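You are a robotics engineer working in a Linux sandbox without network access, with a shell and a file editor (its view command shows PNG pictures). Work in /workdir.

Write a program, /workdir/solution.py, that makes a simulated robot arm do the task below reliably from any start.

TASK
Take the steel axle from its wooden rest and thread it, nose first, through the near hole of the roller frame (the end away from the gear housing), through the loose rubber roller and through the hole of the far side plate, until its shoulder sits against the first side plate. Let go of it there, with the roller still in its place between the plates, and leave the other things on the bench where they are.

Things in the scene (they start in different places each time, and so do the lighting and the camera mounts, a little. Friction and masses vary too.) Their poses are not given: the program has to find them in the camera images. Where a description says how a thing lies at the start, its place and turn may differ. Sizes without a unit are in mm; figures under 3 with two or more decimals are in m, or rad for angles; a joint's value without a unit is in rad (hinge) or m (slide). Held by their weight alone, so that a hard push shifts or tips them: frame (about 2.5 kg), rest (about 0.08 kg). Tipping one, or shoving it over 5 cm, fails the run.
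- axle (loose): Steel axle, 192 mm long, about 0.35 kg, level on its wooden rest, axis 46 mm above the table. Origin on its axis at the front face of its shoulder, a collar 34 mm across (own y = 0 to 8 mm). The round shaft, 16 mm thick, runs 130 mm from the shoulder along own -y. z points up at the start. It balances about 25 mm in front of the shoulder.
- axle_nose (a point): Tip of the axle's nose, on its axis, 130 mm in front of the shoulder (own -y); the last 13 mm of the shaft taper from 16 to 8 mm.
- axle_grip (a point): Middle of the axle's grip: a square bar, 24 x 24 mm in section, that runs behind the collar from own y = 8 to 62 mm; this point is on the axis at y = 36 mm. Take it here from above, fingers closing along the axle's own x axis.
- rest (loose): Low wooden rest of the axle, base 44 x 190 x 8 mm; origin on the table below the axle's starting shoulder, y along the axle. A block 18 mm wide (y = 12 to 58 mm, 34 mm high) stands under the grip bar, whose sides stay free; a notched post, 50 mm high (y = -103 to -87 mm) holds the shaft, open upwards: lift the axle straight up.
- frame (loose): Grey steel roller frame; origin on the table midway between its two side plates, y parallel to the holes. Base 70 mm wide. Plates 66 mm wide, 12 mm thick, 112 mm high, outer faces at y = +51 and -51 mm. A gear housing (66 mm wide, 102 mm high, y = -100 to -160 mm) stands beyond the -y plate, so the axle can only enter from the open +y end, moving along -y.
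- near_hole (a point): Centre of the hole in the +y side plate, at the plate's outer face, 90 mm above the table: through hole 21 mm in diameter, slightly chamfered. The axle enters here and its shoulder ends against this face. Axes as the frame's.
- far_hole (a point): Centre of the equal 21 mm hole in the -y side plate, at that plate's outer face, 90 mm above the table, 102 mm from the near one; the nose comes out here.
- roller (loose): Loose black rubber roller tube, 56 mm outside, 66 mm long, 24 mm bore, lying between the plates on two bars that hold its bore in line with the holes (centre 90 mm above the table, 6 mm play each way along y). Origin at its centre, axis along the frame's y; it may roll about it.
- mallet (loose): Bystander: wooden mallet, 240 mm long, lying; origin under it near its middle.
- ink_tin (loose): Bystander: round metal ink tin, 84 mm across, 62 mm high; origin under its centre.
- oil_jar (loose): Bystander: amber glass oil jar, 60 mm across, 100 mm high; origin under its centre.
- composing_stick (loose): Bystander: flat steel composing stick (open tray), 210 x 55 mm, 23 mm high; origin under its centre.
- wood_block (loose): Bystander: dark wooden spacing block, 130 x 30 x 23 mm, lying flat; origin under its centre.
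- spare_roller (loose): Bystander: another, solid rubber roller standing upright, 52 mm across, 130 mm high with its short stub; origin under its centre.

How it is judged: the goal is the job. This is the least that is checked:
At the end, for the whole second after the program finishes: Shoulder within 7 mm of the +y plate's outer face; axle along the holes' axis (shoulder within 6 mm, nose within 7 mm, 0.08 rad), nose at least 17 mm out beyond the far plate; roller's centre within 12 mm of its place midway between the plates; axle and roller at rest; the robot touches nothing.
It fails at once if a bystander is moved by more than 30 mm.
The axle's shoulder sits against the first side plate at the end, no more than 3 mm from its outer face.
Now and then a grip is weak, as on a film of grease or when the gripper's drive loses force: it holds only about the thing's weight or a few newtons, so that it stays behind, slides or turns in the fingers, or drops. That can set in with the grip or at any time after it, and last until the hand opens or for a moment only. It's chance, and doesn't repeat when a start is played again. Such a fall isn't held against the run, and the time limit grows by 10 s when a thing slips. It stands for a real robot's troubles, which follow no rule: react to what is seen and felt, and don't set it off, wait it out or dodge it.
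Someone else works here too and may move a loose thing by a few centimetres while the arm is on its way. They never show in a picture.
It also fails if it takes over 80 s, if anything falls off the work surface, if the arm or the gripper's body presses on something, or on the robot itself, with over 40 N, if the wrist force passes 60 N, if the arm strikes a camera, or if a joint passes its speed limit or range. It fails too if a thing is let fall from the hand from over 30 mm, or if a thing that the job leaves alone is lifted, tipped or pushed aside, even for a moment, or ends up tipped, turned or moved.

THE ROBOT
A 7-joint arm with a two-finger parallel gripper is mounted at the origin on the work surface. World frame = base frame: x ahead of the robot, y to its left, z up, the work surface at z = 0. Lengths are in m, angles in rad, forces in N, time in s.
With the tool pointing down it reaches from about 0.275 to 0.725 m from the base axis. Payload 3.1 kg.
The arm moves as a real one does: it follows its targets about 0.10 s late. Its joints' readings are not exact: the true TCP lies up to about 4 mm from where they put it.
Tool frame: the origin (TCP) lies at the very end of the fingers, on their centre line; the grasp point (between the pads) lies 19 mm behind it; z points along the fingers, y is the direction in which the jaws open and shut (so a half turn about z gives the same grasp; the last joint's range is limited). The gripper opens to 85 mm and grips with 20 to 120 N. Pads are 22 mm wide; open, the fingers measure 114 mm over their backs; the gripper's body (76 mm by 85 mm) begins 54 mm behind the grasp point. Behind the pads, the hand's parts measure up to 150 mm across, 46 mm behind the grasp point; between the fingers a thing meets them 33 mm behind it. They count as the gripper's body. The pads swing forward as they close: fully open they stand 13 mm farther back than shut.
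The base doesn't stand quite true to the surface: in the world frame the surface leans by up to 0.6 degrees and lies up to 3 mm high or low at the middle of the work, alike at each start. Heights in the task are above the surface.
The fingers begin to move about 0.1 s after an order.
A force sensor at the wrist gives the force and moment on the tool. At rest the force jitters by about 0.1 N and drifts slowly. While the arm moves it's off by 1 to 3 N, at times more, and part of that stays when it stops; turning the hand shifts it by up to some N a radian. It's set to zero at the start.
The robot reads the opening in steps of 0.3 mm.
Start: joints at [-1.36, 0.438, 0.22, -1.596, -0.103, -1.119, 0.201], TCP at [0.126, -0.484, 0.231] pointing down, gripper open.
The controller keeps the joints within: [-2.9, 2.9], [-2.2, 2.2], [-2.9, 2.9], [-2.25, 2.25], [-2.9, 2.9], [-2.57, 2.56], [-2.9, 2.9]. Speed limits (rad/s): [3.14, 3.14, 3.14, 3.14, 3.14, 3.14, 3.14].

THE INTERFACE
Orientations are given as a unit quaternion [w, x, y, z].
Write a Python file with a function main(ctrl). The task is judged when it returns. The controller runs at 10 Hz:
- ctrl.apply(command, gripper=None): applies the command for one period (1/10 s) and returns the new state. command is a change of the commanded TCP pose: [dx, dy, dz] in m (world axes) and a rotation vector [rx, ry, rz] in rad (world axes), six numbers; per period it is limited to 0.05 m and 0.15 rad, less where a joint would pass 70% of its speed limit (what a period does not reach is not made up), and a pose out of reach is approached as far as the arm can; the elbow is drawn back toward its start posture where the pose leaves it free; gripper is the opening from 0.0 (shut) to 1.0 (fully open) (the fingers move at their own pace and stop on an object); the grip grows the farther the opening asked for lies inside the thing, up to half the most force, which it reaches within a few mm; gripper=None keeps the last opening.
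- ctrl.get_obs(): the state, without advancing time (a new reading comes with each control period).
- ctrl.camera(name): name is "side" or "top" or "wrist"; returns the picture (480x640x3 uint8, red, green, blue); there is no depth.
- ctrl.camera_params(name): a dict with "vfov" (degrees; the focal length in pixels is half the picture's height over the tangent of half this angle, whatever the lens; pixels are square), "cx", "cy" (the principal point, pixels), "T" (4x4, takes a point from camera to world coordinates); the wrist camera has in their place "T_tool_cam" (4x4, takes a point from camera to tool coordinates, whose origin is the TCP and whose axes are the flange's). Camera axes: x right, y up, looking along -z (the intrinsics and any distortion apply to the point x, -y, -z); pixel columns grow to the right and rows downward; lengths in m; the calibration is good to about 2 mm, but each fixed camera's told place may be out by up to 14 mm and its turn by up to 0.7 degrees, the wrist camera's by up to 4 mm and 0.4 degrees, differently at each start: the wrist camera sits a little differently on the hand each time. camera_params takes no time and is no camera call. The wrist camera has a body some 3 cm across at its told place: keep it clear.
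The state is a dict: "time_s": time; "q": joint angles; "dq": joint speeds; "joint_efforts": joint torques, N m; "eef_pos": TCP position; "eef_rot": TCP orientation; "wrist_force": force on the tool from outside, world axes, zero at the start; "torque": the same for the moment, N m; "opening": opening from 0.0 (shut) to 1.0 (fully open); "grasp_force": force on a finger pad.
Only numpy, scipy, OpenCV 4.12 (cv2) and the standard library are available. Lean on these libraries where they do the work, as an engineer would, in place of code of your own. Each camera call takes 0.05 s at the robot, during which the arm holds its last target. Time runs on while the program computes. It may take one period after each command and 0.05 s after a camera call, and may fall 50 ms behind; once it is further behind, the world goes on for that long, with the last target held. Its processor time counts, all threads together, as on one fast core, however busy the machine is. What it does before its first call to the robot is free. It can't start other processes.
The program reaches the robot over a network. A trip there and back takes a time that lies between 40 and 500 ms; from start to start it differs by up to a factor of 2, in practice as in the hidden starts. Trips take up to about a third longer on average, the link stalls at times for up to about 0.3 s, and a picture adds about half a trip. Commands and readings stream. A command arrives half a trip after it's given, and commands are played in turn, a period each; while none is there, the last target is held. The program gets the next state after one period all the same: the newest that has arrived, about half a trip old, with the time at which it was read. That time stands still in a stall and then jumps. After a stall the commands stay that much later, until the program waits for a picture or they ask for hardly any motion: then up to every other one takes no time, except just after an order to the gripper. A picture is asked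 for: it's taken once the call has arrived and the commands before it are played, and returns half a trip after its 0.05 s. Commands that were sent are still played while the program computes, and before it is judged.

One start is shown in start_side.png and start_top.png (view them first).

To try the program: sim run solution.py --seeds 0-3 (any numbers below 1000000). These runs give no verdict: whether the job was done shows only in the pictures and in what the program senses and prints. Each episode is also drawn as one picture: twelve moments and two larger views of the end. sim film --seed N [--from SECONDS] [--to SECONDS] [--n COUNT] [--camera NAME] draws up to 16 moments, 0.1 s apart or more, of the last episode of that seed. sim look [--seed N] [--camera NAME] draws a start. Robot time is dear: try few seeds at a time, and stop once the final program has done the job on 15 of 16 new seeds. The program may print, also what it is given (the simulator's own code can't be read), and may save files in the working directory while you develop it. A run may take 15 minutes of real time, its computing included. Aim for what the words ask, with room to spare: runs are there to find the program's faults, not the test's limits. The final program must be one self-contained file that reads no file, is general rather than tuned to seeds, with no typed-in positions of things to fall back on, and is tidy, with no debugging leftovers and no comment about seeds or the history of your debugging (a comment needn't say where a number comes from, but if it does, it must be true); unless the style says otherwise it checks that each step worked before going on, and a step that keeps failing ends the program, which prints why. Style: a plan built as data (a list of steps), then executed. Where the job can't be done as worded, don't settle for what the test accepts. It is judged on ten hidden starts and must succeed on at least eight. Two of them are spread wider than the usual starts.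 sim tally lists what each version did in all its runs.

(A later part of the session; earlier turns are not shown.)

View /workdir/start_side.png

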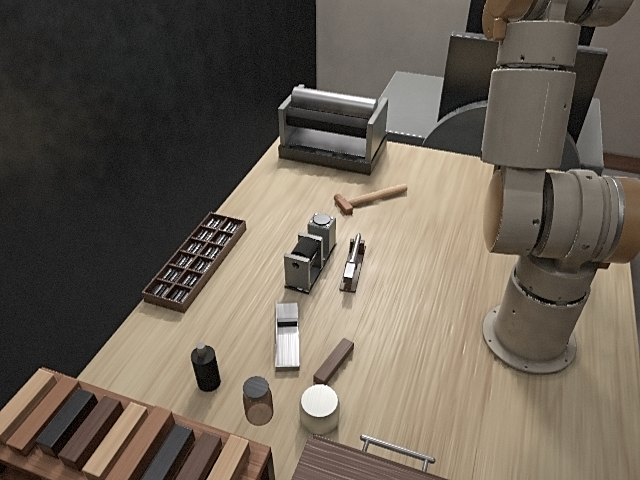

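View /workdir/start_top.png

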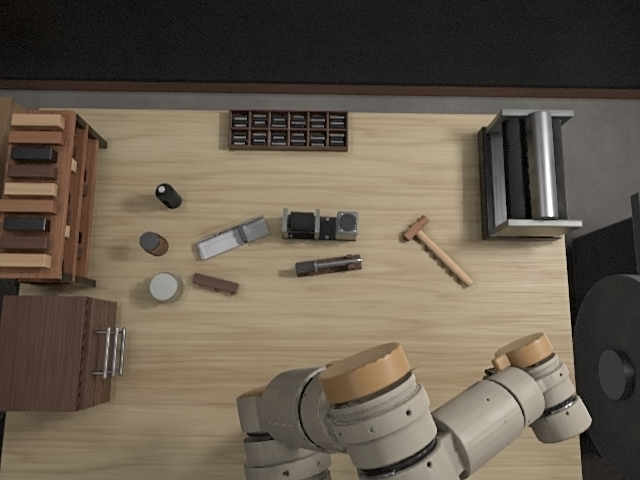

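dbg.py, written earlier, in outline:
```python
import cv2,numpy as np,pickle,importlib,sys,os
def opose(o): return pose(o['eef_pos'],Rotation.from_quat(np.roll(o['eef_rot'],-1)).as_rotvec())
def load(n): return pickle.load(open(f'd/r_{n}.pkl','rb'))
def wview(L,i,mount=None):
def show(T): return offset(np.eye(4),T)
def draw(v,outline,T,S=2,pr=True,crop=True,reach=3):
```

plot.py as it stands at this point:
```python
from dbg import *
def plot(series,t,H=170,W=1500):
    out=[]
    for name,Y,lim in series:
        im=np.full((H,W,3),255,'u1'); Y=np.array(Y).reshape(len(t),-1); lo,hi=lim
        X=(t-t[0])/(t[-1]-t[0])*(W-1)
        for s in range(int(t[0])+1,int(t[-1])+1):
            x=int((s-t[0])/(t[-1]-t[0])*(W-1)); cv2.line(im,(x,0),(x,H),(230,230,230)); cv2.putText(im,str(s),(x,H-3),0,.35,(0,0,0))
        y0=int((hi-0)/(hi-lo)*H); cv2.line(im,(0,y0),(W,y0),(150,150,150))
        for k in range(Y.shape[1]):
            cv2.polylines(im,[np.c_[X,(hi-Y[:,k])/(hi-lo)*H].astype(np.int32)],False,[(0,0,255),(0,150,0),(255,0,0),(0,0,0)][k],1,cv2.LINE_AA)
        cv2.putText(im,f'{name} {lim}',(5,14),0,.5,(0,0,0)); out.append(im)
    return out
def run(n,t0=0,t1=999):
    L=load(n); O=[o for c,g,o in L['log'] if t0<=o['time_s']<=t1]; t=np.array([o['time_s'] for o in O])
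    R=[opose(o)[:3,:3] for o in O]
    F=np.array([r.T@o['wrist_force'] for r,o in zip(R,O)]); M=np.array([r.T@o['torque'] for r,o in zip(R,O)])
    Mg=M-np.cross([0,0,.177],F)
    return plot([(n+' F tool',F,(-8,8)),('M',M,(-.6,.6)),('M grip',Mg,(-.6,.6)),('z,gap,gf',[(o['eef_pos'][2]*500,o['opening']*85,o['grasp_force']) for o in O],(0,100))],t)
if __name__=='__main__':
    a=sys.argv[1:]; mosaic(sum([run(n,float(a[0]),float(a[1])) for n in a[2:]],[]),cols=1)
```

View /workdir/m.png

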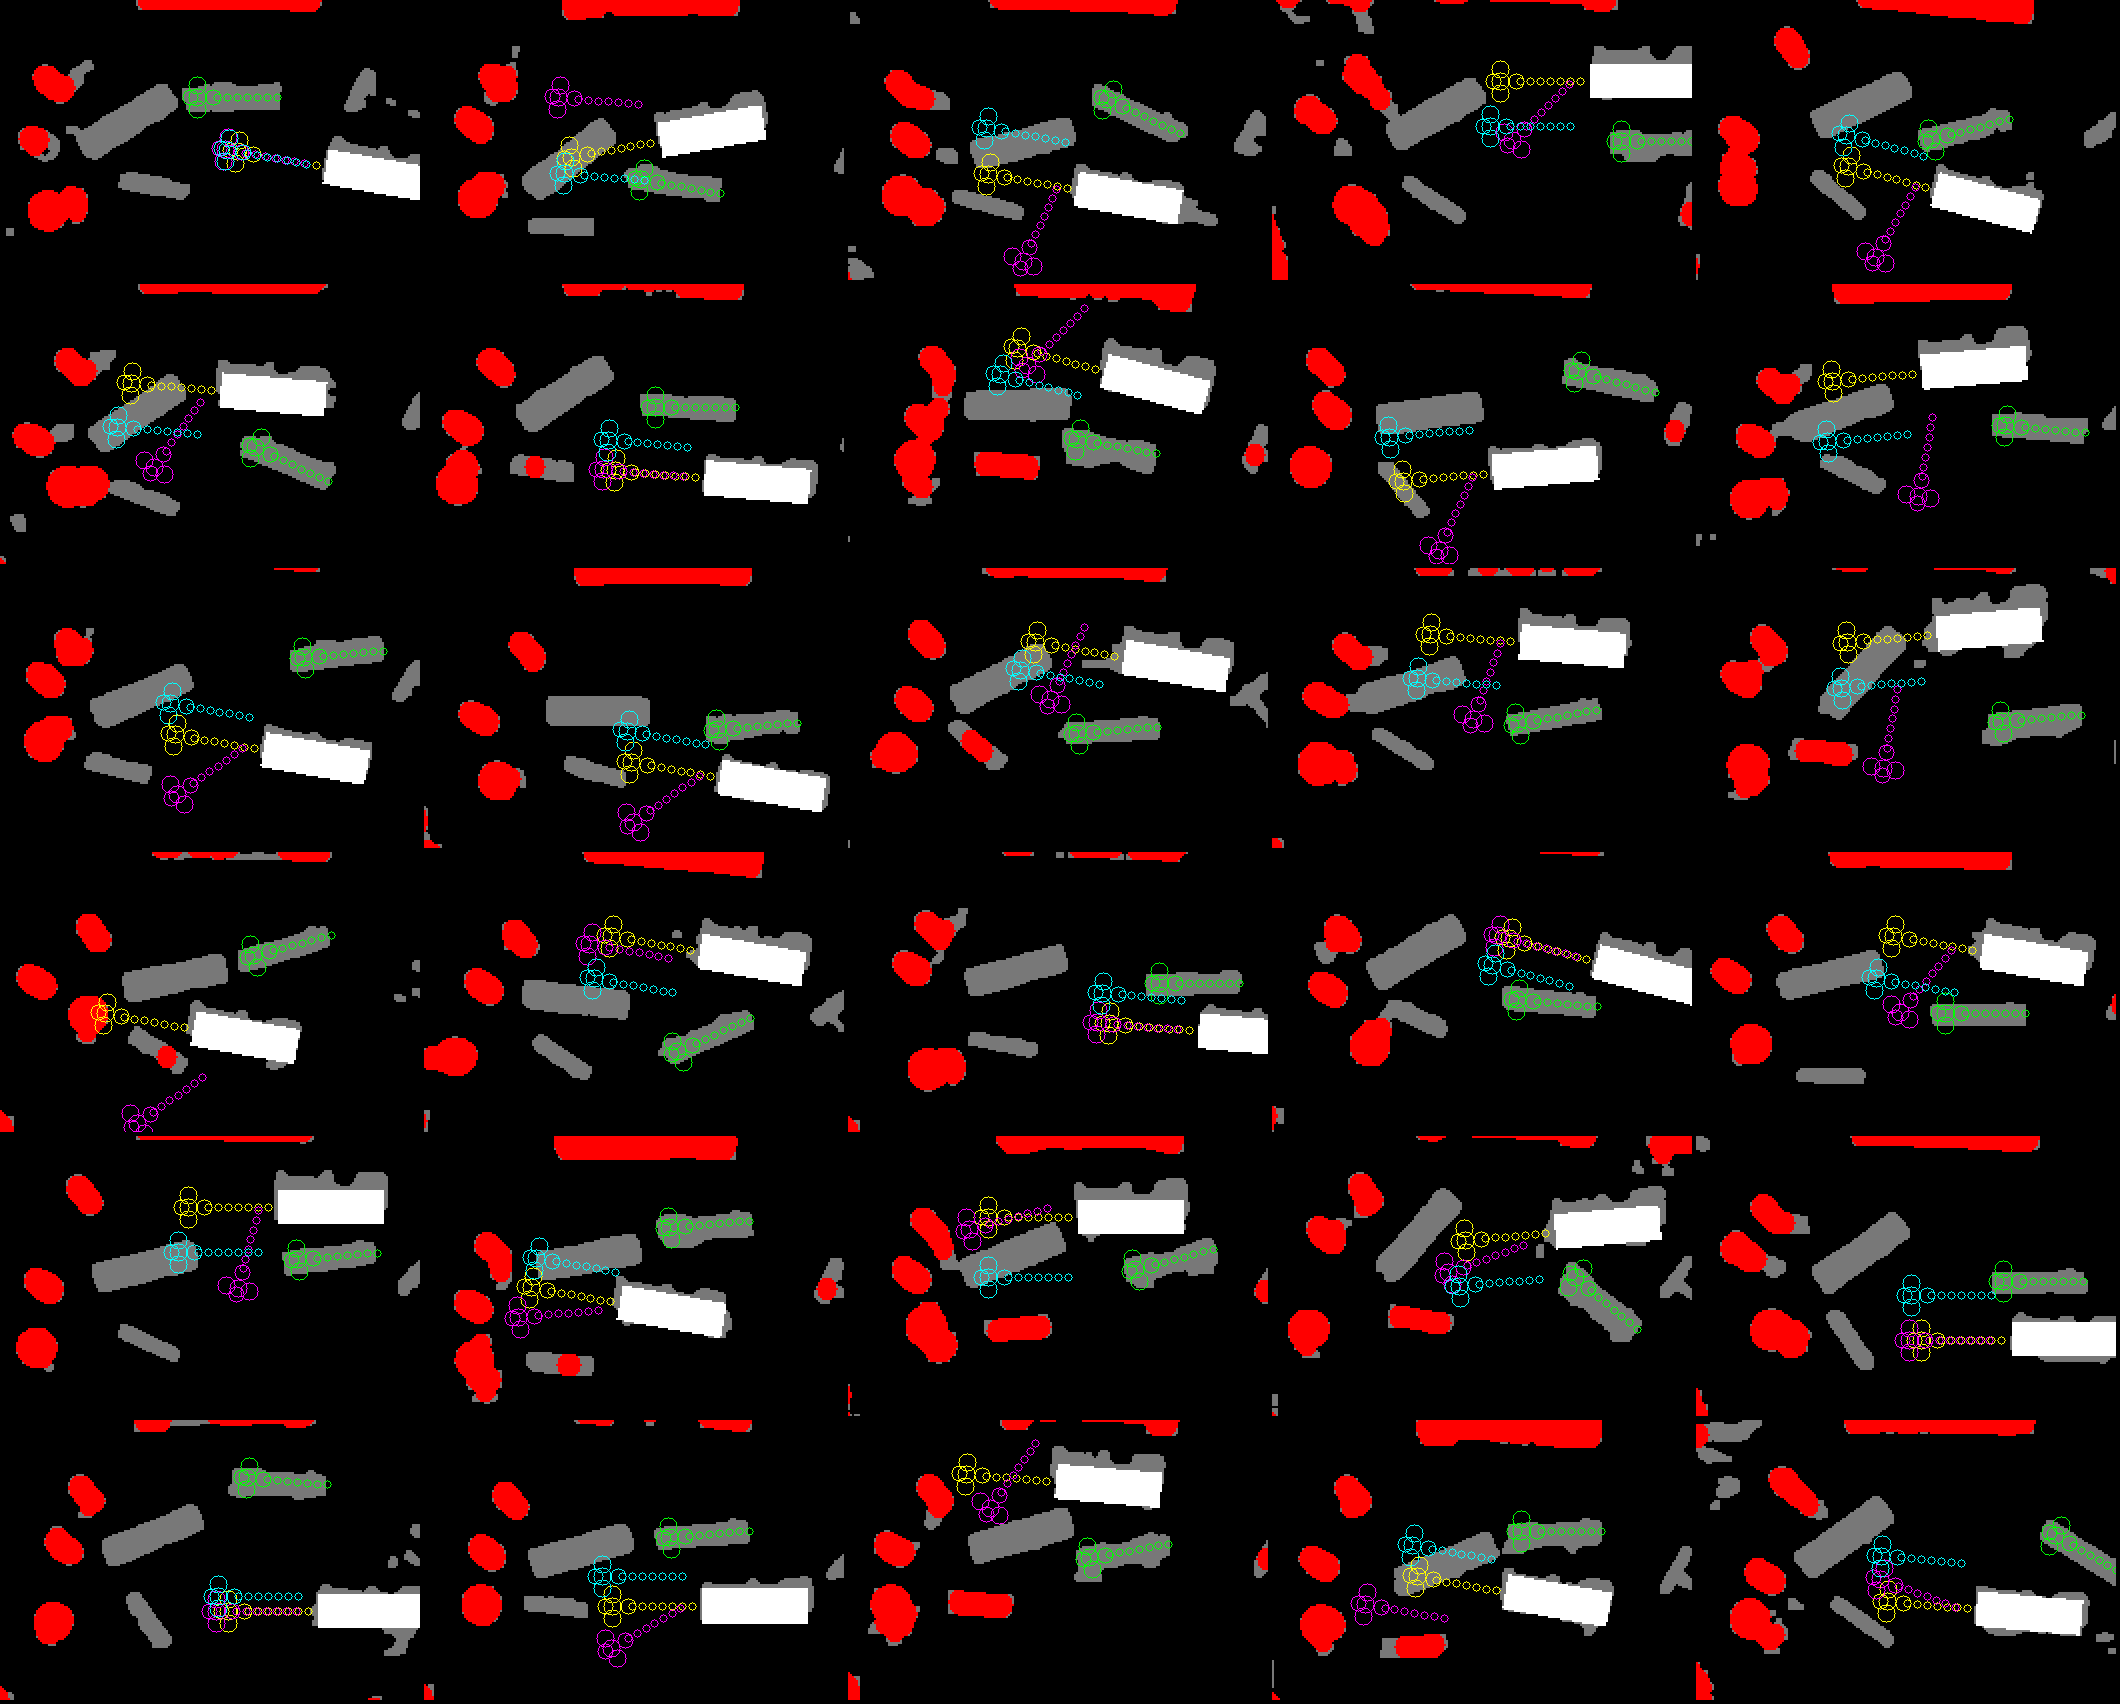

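```bash
cd /workdir; cat > probehook.py <<'E'

def _probe(job,tag):
    r=job.robot; r.settle(); base=r.aim.copy(); f0=r.force; R=job.frame[:3,:3]; out=[]
    for ax in (0,2):
        for s in (1,-1):
            d=R[:,ax]*s; rec=[]
            for k in range(1,30):
                T=base.copy(); T[:3,3]+=d*k*.3*MM; r.send(T)
                f=-(r.force-f0)@d; rec.append(((r.tool[:3,3]-(job.frame@shift(y=150)@inv(job.held))[:3,3])@d/MM,f,k*.3))
                if f>2.0: break
            r.move(base); r.wait(2)
            rec=np.array(rec); i=np.where(rec[:,1]<.7)[0].max()
            out.append(rec[i,0]); print('   ',tag,ax,s,rec[-5:].round(1).tolist())
    print(tag,'centre x %.2f z %.2f  play %.2f %.2f'%((out[0]-out[1])/2,(out[2]-out[3])/2,out[0]+out[1],out[2]+out[3]))
def _enter(self):
    robot=self.robot
    print('frame',offset(np.eye(4),self.frame),'axle',offset(np.eye(4),self.axle),'held',offset(inv(GRASP),self.held))
    robot.move(self.in_line(-3) @ inv(self.held), 50); robot.wait(2); self.free_force=robot.force
    require(self.push([(16,11),(20,15)],4),'x')
    _probe(self,'near')
    require(self.push([(34, 18), (84, 30)], 6), "the axle jams in the roller")
PLAN=[s._replace(action=_enter) if s.name=='enter' else s for s in PLAN]
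E
cat solution.py probehook.py rec.py > dev.py; sim run dev.py --seeds 1-4
```

```text
seed 1: ran (41.56 s, 0.64 s of it while the program computed)
  peaks (forces smoothed over 0.04 s; joint_speed as a share of its limit): {'wrist_N': 8.06, 'joint_speed': 0.33}
  printed:
    d/r_61a09.pkl
      0.2 s  calibrate: done
      0.6 s  survey: done
      7.0 s  measure frame: done
     10.7 s  measure axle: done
     14.3 s  grasp: done
     16.1 s  lift: done
     19.0 s  carry: done
     19.2 s  confirm frame: done
    frame [579.98 -28.18  87.13   0.     0.    10.64] axle [487.23  62.68  41.19  -0.01   0.   -10.48] held [ 0.04 -0.07  0.17 -0.03  0.    0.18]
        near 0 1 [[0.0, -0.1, 1.2], [0.1, 0.2, 1.5], [1.9, -0.1, 1.8], [2.5, 1.6, 2.1], [2.7, 2.1, 2.4]]
        near 0 -1 [[2.6, -0.0, 3.6], [2.8, 0.4, 3.9], [3.0, 0.8, 4.2], [3.1, 1.5, 4.5], [3.3, 2.0, 4.8]]
        near 2 1 [[1.4, -0.1, 3.3], [1.5, -0.3, 3.6], [1.5, -0.0, 3.9], [1.9, -0.3, 4.2], [2.9, 2.4, 4.5]]
        near 2 -1 [[2.9, 0.1, 3.9], [3.2, 0.6, 4.2], [3.4, 1.3, 4.5], [3.7, 1.7, 4.8], [3.9, 2.3, 5.1]]
    near centre x -0.45 z -0.64  play 4.73 5.12
     32.1 s  enter: done
     32.7 s  realign 0.90 [-0.89  0.33 -0.46  0.    0.    0.01] slip [0.02 0.14]
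     32.7 s  realign: done
     36.9 s  seat: done
     37.9 s  release: done
     40.1 s  the shoulder is 0.1 mm from the plate 0.98
     40.1 s  inspect: done
seed 2: ran (43.06 s, 0.56 s of it while the program computed)
  peaks (forces smoothed over 0.04 s; joint_speed as a share of its limit): {'wrist_N': 8.85, 'joint_speed': 0.44}
  printed:
    d/r_2932a.pkl
      0.2 s  calibrate: done
      0.6 s  survey: done
      7.0 s  measure frame: done
     10.9 s  measure axle: done
     14.5 s  grasp: done
     16.3 s  lift: done
     20.0 s  carry: done
     20.3 s  confirm frame: done
    frame [455.15 -21.8   86.92   0.     0.    -9.33] axle [642.07 -25.71  42.04  -0.02   0.   -23.01] held [-0.07  0.03 -0.51 -0.01  0.   -0.03]
        near 0 1 [[0.1, -0.1, 1.2], [0.8, 0.3, 1.5], [1.9, 1.0, 1.8], [2.3, 1.8, 2.1], [2.6, 2.8, 2.4]]
        near 0 -1 [[3.8, 0.1, 4.8], [4.0, 0.6, 5.1], [4.2, 1.3, 5.4], [4.4, 1.6, 5.7], [4.6, 2.3, 6.0]]
        near 2 1 [[1.5, 0.1, 3.3], [1.5, 0.1, 3.6], [1.6, 0.0, 3.9], [2.5, 0.9, 4.2], [3.2, 2.5, 4.5]]
        near 2 -1 [[2.3, 0.3, 3.6], [2.6, 0.4, 3.9], [2.9, 1.1, 4.2], [3.2, 1.7, 4.5], [3.4, 2.0, 4.8]]
    near centre x -1.63 z -0.51  play 4.82 4.22
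     33.5 s  enter: done
     34.1 s  realign 0.75 [-0.74 -0.68 -0.38 -0.    0.   -0.13] slip [0.12 0.24]
     34.1 s  realign: done
     38.4 s  seat: done
     39.4 s  release: done
     41.6 s  the shoulder is 0.2 mm from the plate 0.93
     41.6 s  inspect: done
seed 3: stopped at 28.43 s: the program stopped with an error, or used up its computing time (28.43 s, 0.57 s of it while the program computed)
  peaks (forces smoothed over 0.04 s; joint_speed as a share of its limit): {'wrist_N': 6.29, 'joint_speed': 0.31}
  printed:
    Traceback (most recent call last):
      File "/workdir/dev.py", line 942, in main
        try: _main(C())
             ~~~~~^^^^^
      File "/workdir/dev.py", line 904, in main
        execute(Job(ctrl), PLAN)
        ~~~~~~~^^^^^^^^^^^^^^^^^
      File "/workdir/dev.py", line 884, in execute
        step.action(job)
        ~~~~~~~~~~~^^^^^
      File "/workdir/dev.py", line 924, in _enter
        _probe(self,'near')
        ~~~~~~^^^^^^^^^^^^^
      File "/workdir/dev.py", line 916, in _probe
        rec=np.array(rec); i=np.where(rec[:,1]<.7)[0].max()
                             ~~~~~~~~~~~~~~~~~~~~~~~~~~~~^^
    ValueError: zero-size array to reduction operation maximum which has no identity
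    d/r_610c6.pkl
      0.3 s  calibrate: done
      0.8 s  survey: done
      7.0 s  measure frame: done
     11.2 s  measure axle: done
     14.9 s  grasp: done
     16.8 s  lift: done
     20.7 s  carry: done
     21.1 s  confirm frame: done
    frame [ 676.63 -173.22   86.48    0.      0.      2.15] axle [ 543.14 -185.54   40.81   -0.02   -0.      3.08] held [-0.09 -0.38  0.32 -0.    0.01  0.22]
        near 0 1 [[0.6, 0.0, 1.8], [1.2, -0.1, 2.1], [2.3, 1.3, 2.4], [2.4, 1.8, 2.7], [2.7, 2.3, 3.0]]
        near 0 -1 [[2.3, 0.4, 3.6], [2.4, 0.9, 3.9], [2.6, 1.3, 4.2], [2.9, 1.9, 4.5], [3.1, 2.4, 4.8]]
seed 4: ran (33.68 s, 1.12 s of it while the program computed)
  peaks (forces smoothed over 0.04 s; joint_speed as a share of its limit): {'wrist_N': 1.65, 'joint_speed': 0.44}
  printed:
    d/r_f4aba.pkl
      0.2 s  calibrate: done
      0.6 s  survey: done
      6.6 s  measure frame: done
      8.9 s  measure axle: the axle's outline is not found
     12.7 s  survey: done
     18.4 s  measure frame: done
     20.6 s  measure axle: the axle's outline is not found
     24.3 s  survey: done
     30.0 s  measure frame: done
     32.2 s  measure axle: the axle's outline is not found
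     32.2 s  giving up: 'measure axle' keeps failing
seed 1 drawn, picture: /workdir/pics/film_9_1.png
seed 2 drawn, picture: /workdir/pics/film_9_2.png
seed 3 drawn, picture: /workdir/pics/film_9_3.png
seed 4 drawn, picture: /workdir/pics/film_9_4.png
4 run
```

```bash
cd /workdir; cat >> dbg.py <<'E'
def mount_of(L):
    W=L['P']['wrist']; im=[s for s in L['shots'] if s[0]=='wrist'][0][1]; v=View(im,W,W['T_tool_cam'])
    q,X=best_fit(v,pad_outline,[shift(x,y) for x in (-2.5,0,2.5) for y in (-2.5,0,2.5)],(3,3,3,.01,.01,.01)); return inv(X)@W['T_tool_cam']
def tview(L,i): return View(L['shots'][i][1],L['P']['top'],L['P']['top']['T'])
def shots(L): print([(i,s[0],round(s[2]['time_s'],1)) for i,s in enumerate(L['shots'])])
E
python3 -c "
from dbg import *
L=load('f4aba'); shots(L); M=mount_of(L); v=wview(L,4,M)
s,A=search(tview(L,1),AXLE_LOOK,.046,WORK_CENTRE,WORK_REACH,yaws_about(0,180,5),.004); print(s,show(A))
s,R=search(v,AXLE_LOOK,.046,A[:3,3],(.08,.08),yaws_about(yaw_of(A),30,2),.0025); print(s,show(R))
for y in (-10,-5,0,5):
    q,X=fit(v,axle_outline,level(R,43)@shift(y=y),(10,10,5,.05,.1,5)); print(q,show(X))
mosaic([L['shots'][1][1][...,::-1],draw(v,axle_outline,X,2,crop=False)])
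"
```

View /workdir/m.png

```text
[(0, 'wrist', 0.2), (1, 'top', 0.6), (2, 'wrist', 4.8), (3, 'wrist', 6.6), (4, 'wrist', 8.9), (5, 'top', 12.7), (6, 'wrist', 16.6), (7, 'wrist', 18.4), (8, 'wrist', 20.6), (9, 'top', 24.3), (10, 'wrist', 28.3), (11, 'wrist', 30.0), (12, 'wrist', 32.2)]
0.8262981006077358 [548.  32.  46.   0.   0.  20.]
0.906167915889195 [563.  37.  46.   0.   0.  20.]
0.4435483870967742 [568.17  35.51  25.51   0.    -0.    20.67]
0.6008064516129032 [564.36  36.86  40.31  -0.     0.02  20.91]
0.5967741935483871 [564.42  36.88  40.29  -0.     0.01  20.93]
0.5846774193548387 [564.42  37.12  39.8   -0.     0.01  21.  ]
    0:1.55 1:-1.22 2:-1.64 3:-0.58 4:-1.51 5:-0.89 6:0.03 7:-0.01 8:0.67 9:-0.01 10:0.15 11:0.87
```

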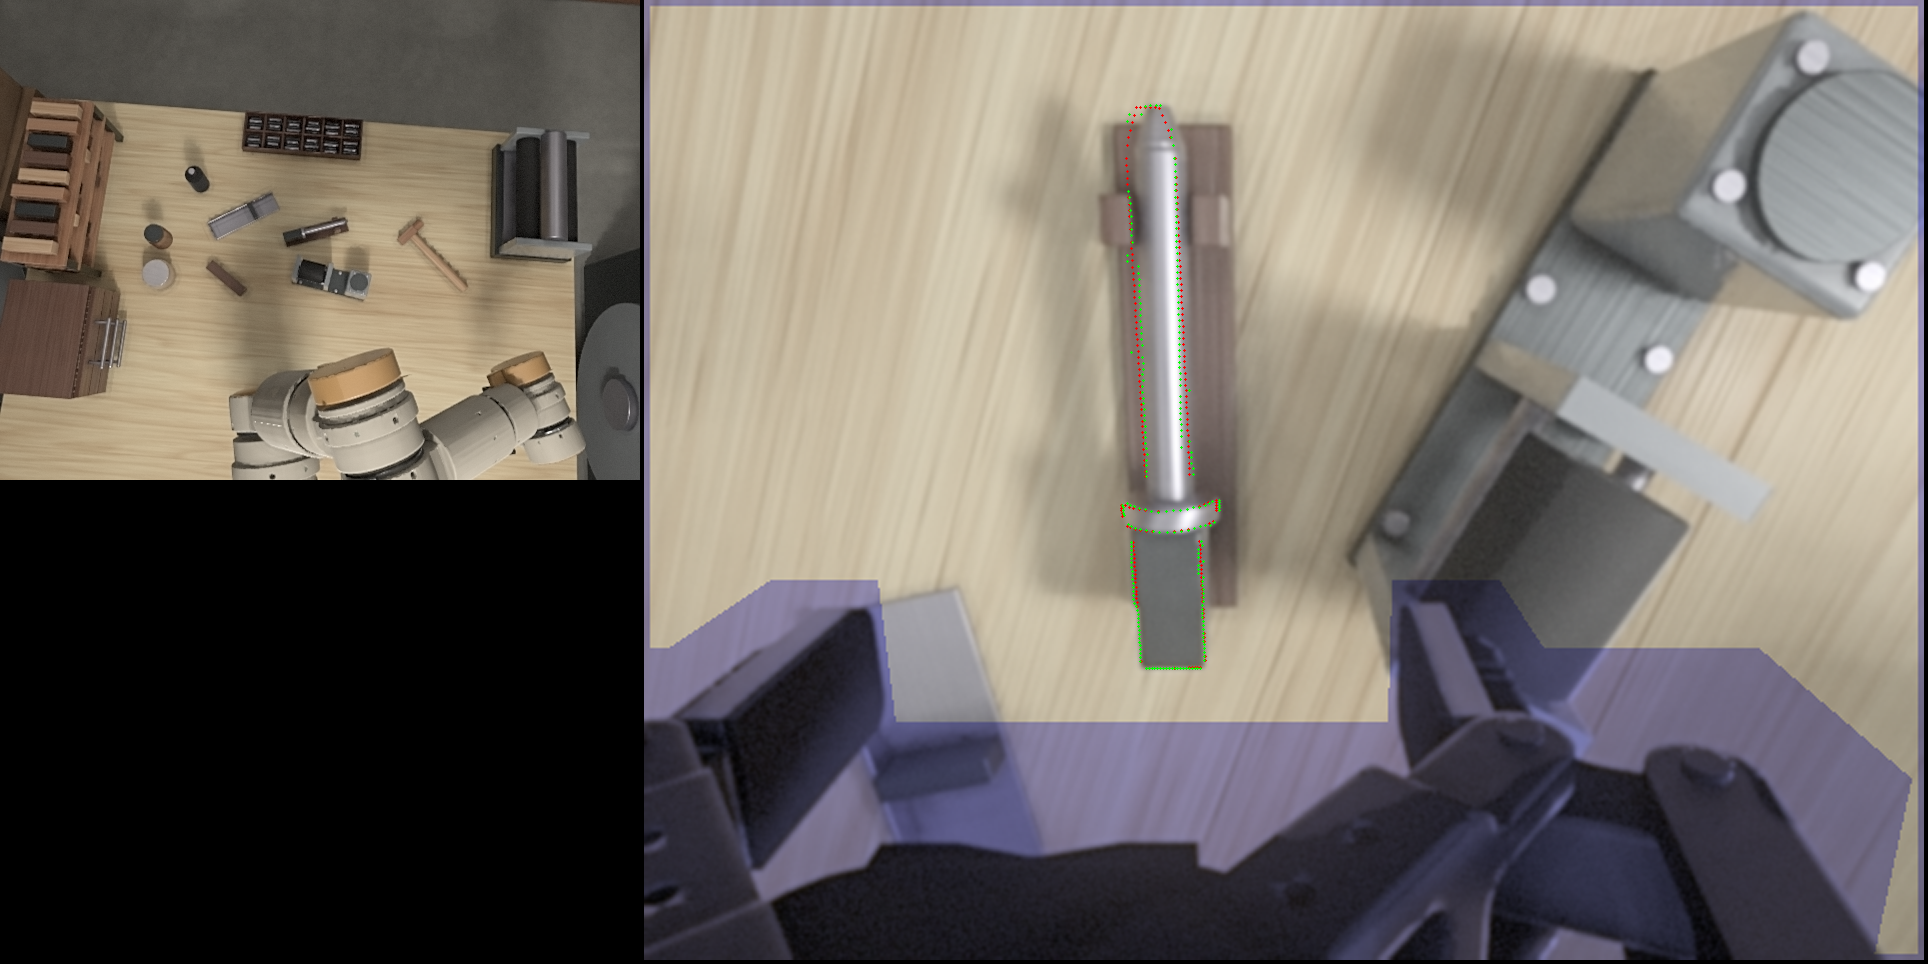

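```bash
cd /workdir; cat > t8.py <<'E'
from dbg import *
from plot import plot
out=[];cr=[]
for n,i in (('f4aba',4),('61a09',4),('61a09',5),('610c6',4),('610c6',5),('2932a',5),('2932a',7),('2932a',8)):
    L=load(n); im=L['shots'][i][1]; v=wview(L,i)
    g=v.rgb[160:180,200:330].mean(0)
    raw=im[160:170,200:330].astype(float).mean(0)
    out+=plot([(n+' %d'%i,raw,(0,230))],np.arange(130)/10,H=230,W=910)
    cr.append(cv2.resize(im[150:183,200:330,::-1],(910,230),interpolation=cv2.INTER_CUBIC))
mosaic([x for p in zip(out,cr) for x in p],cols=2)
E
python3 t8.py
```

View /workdir/m.png

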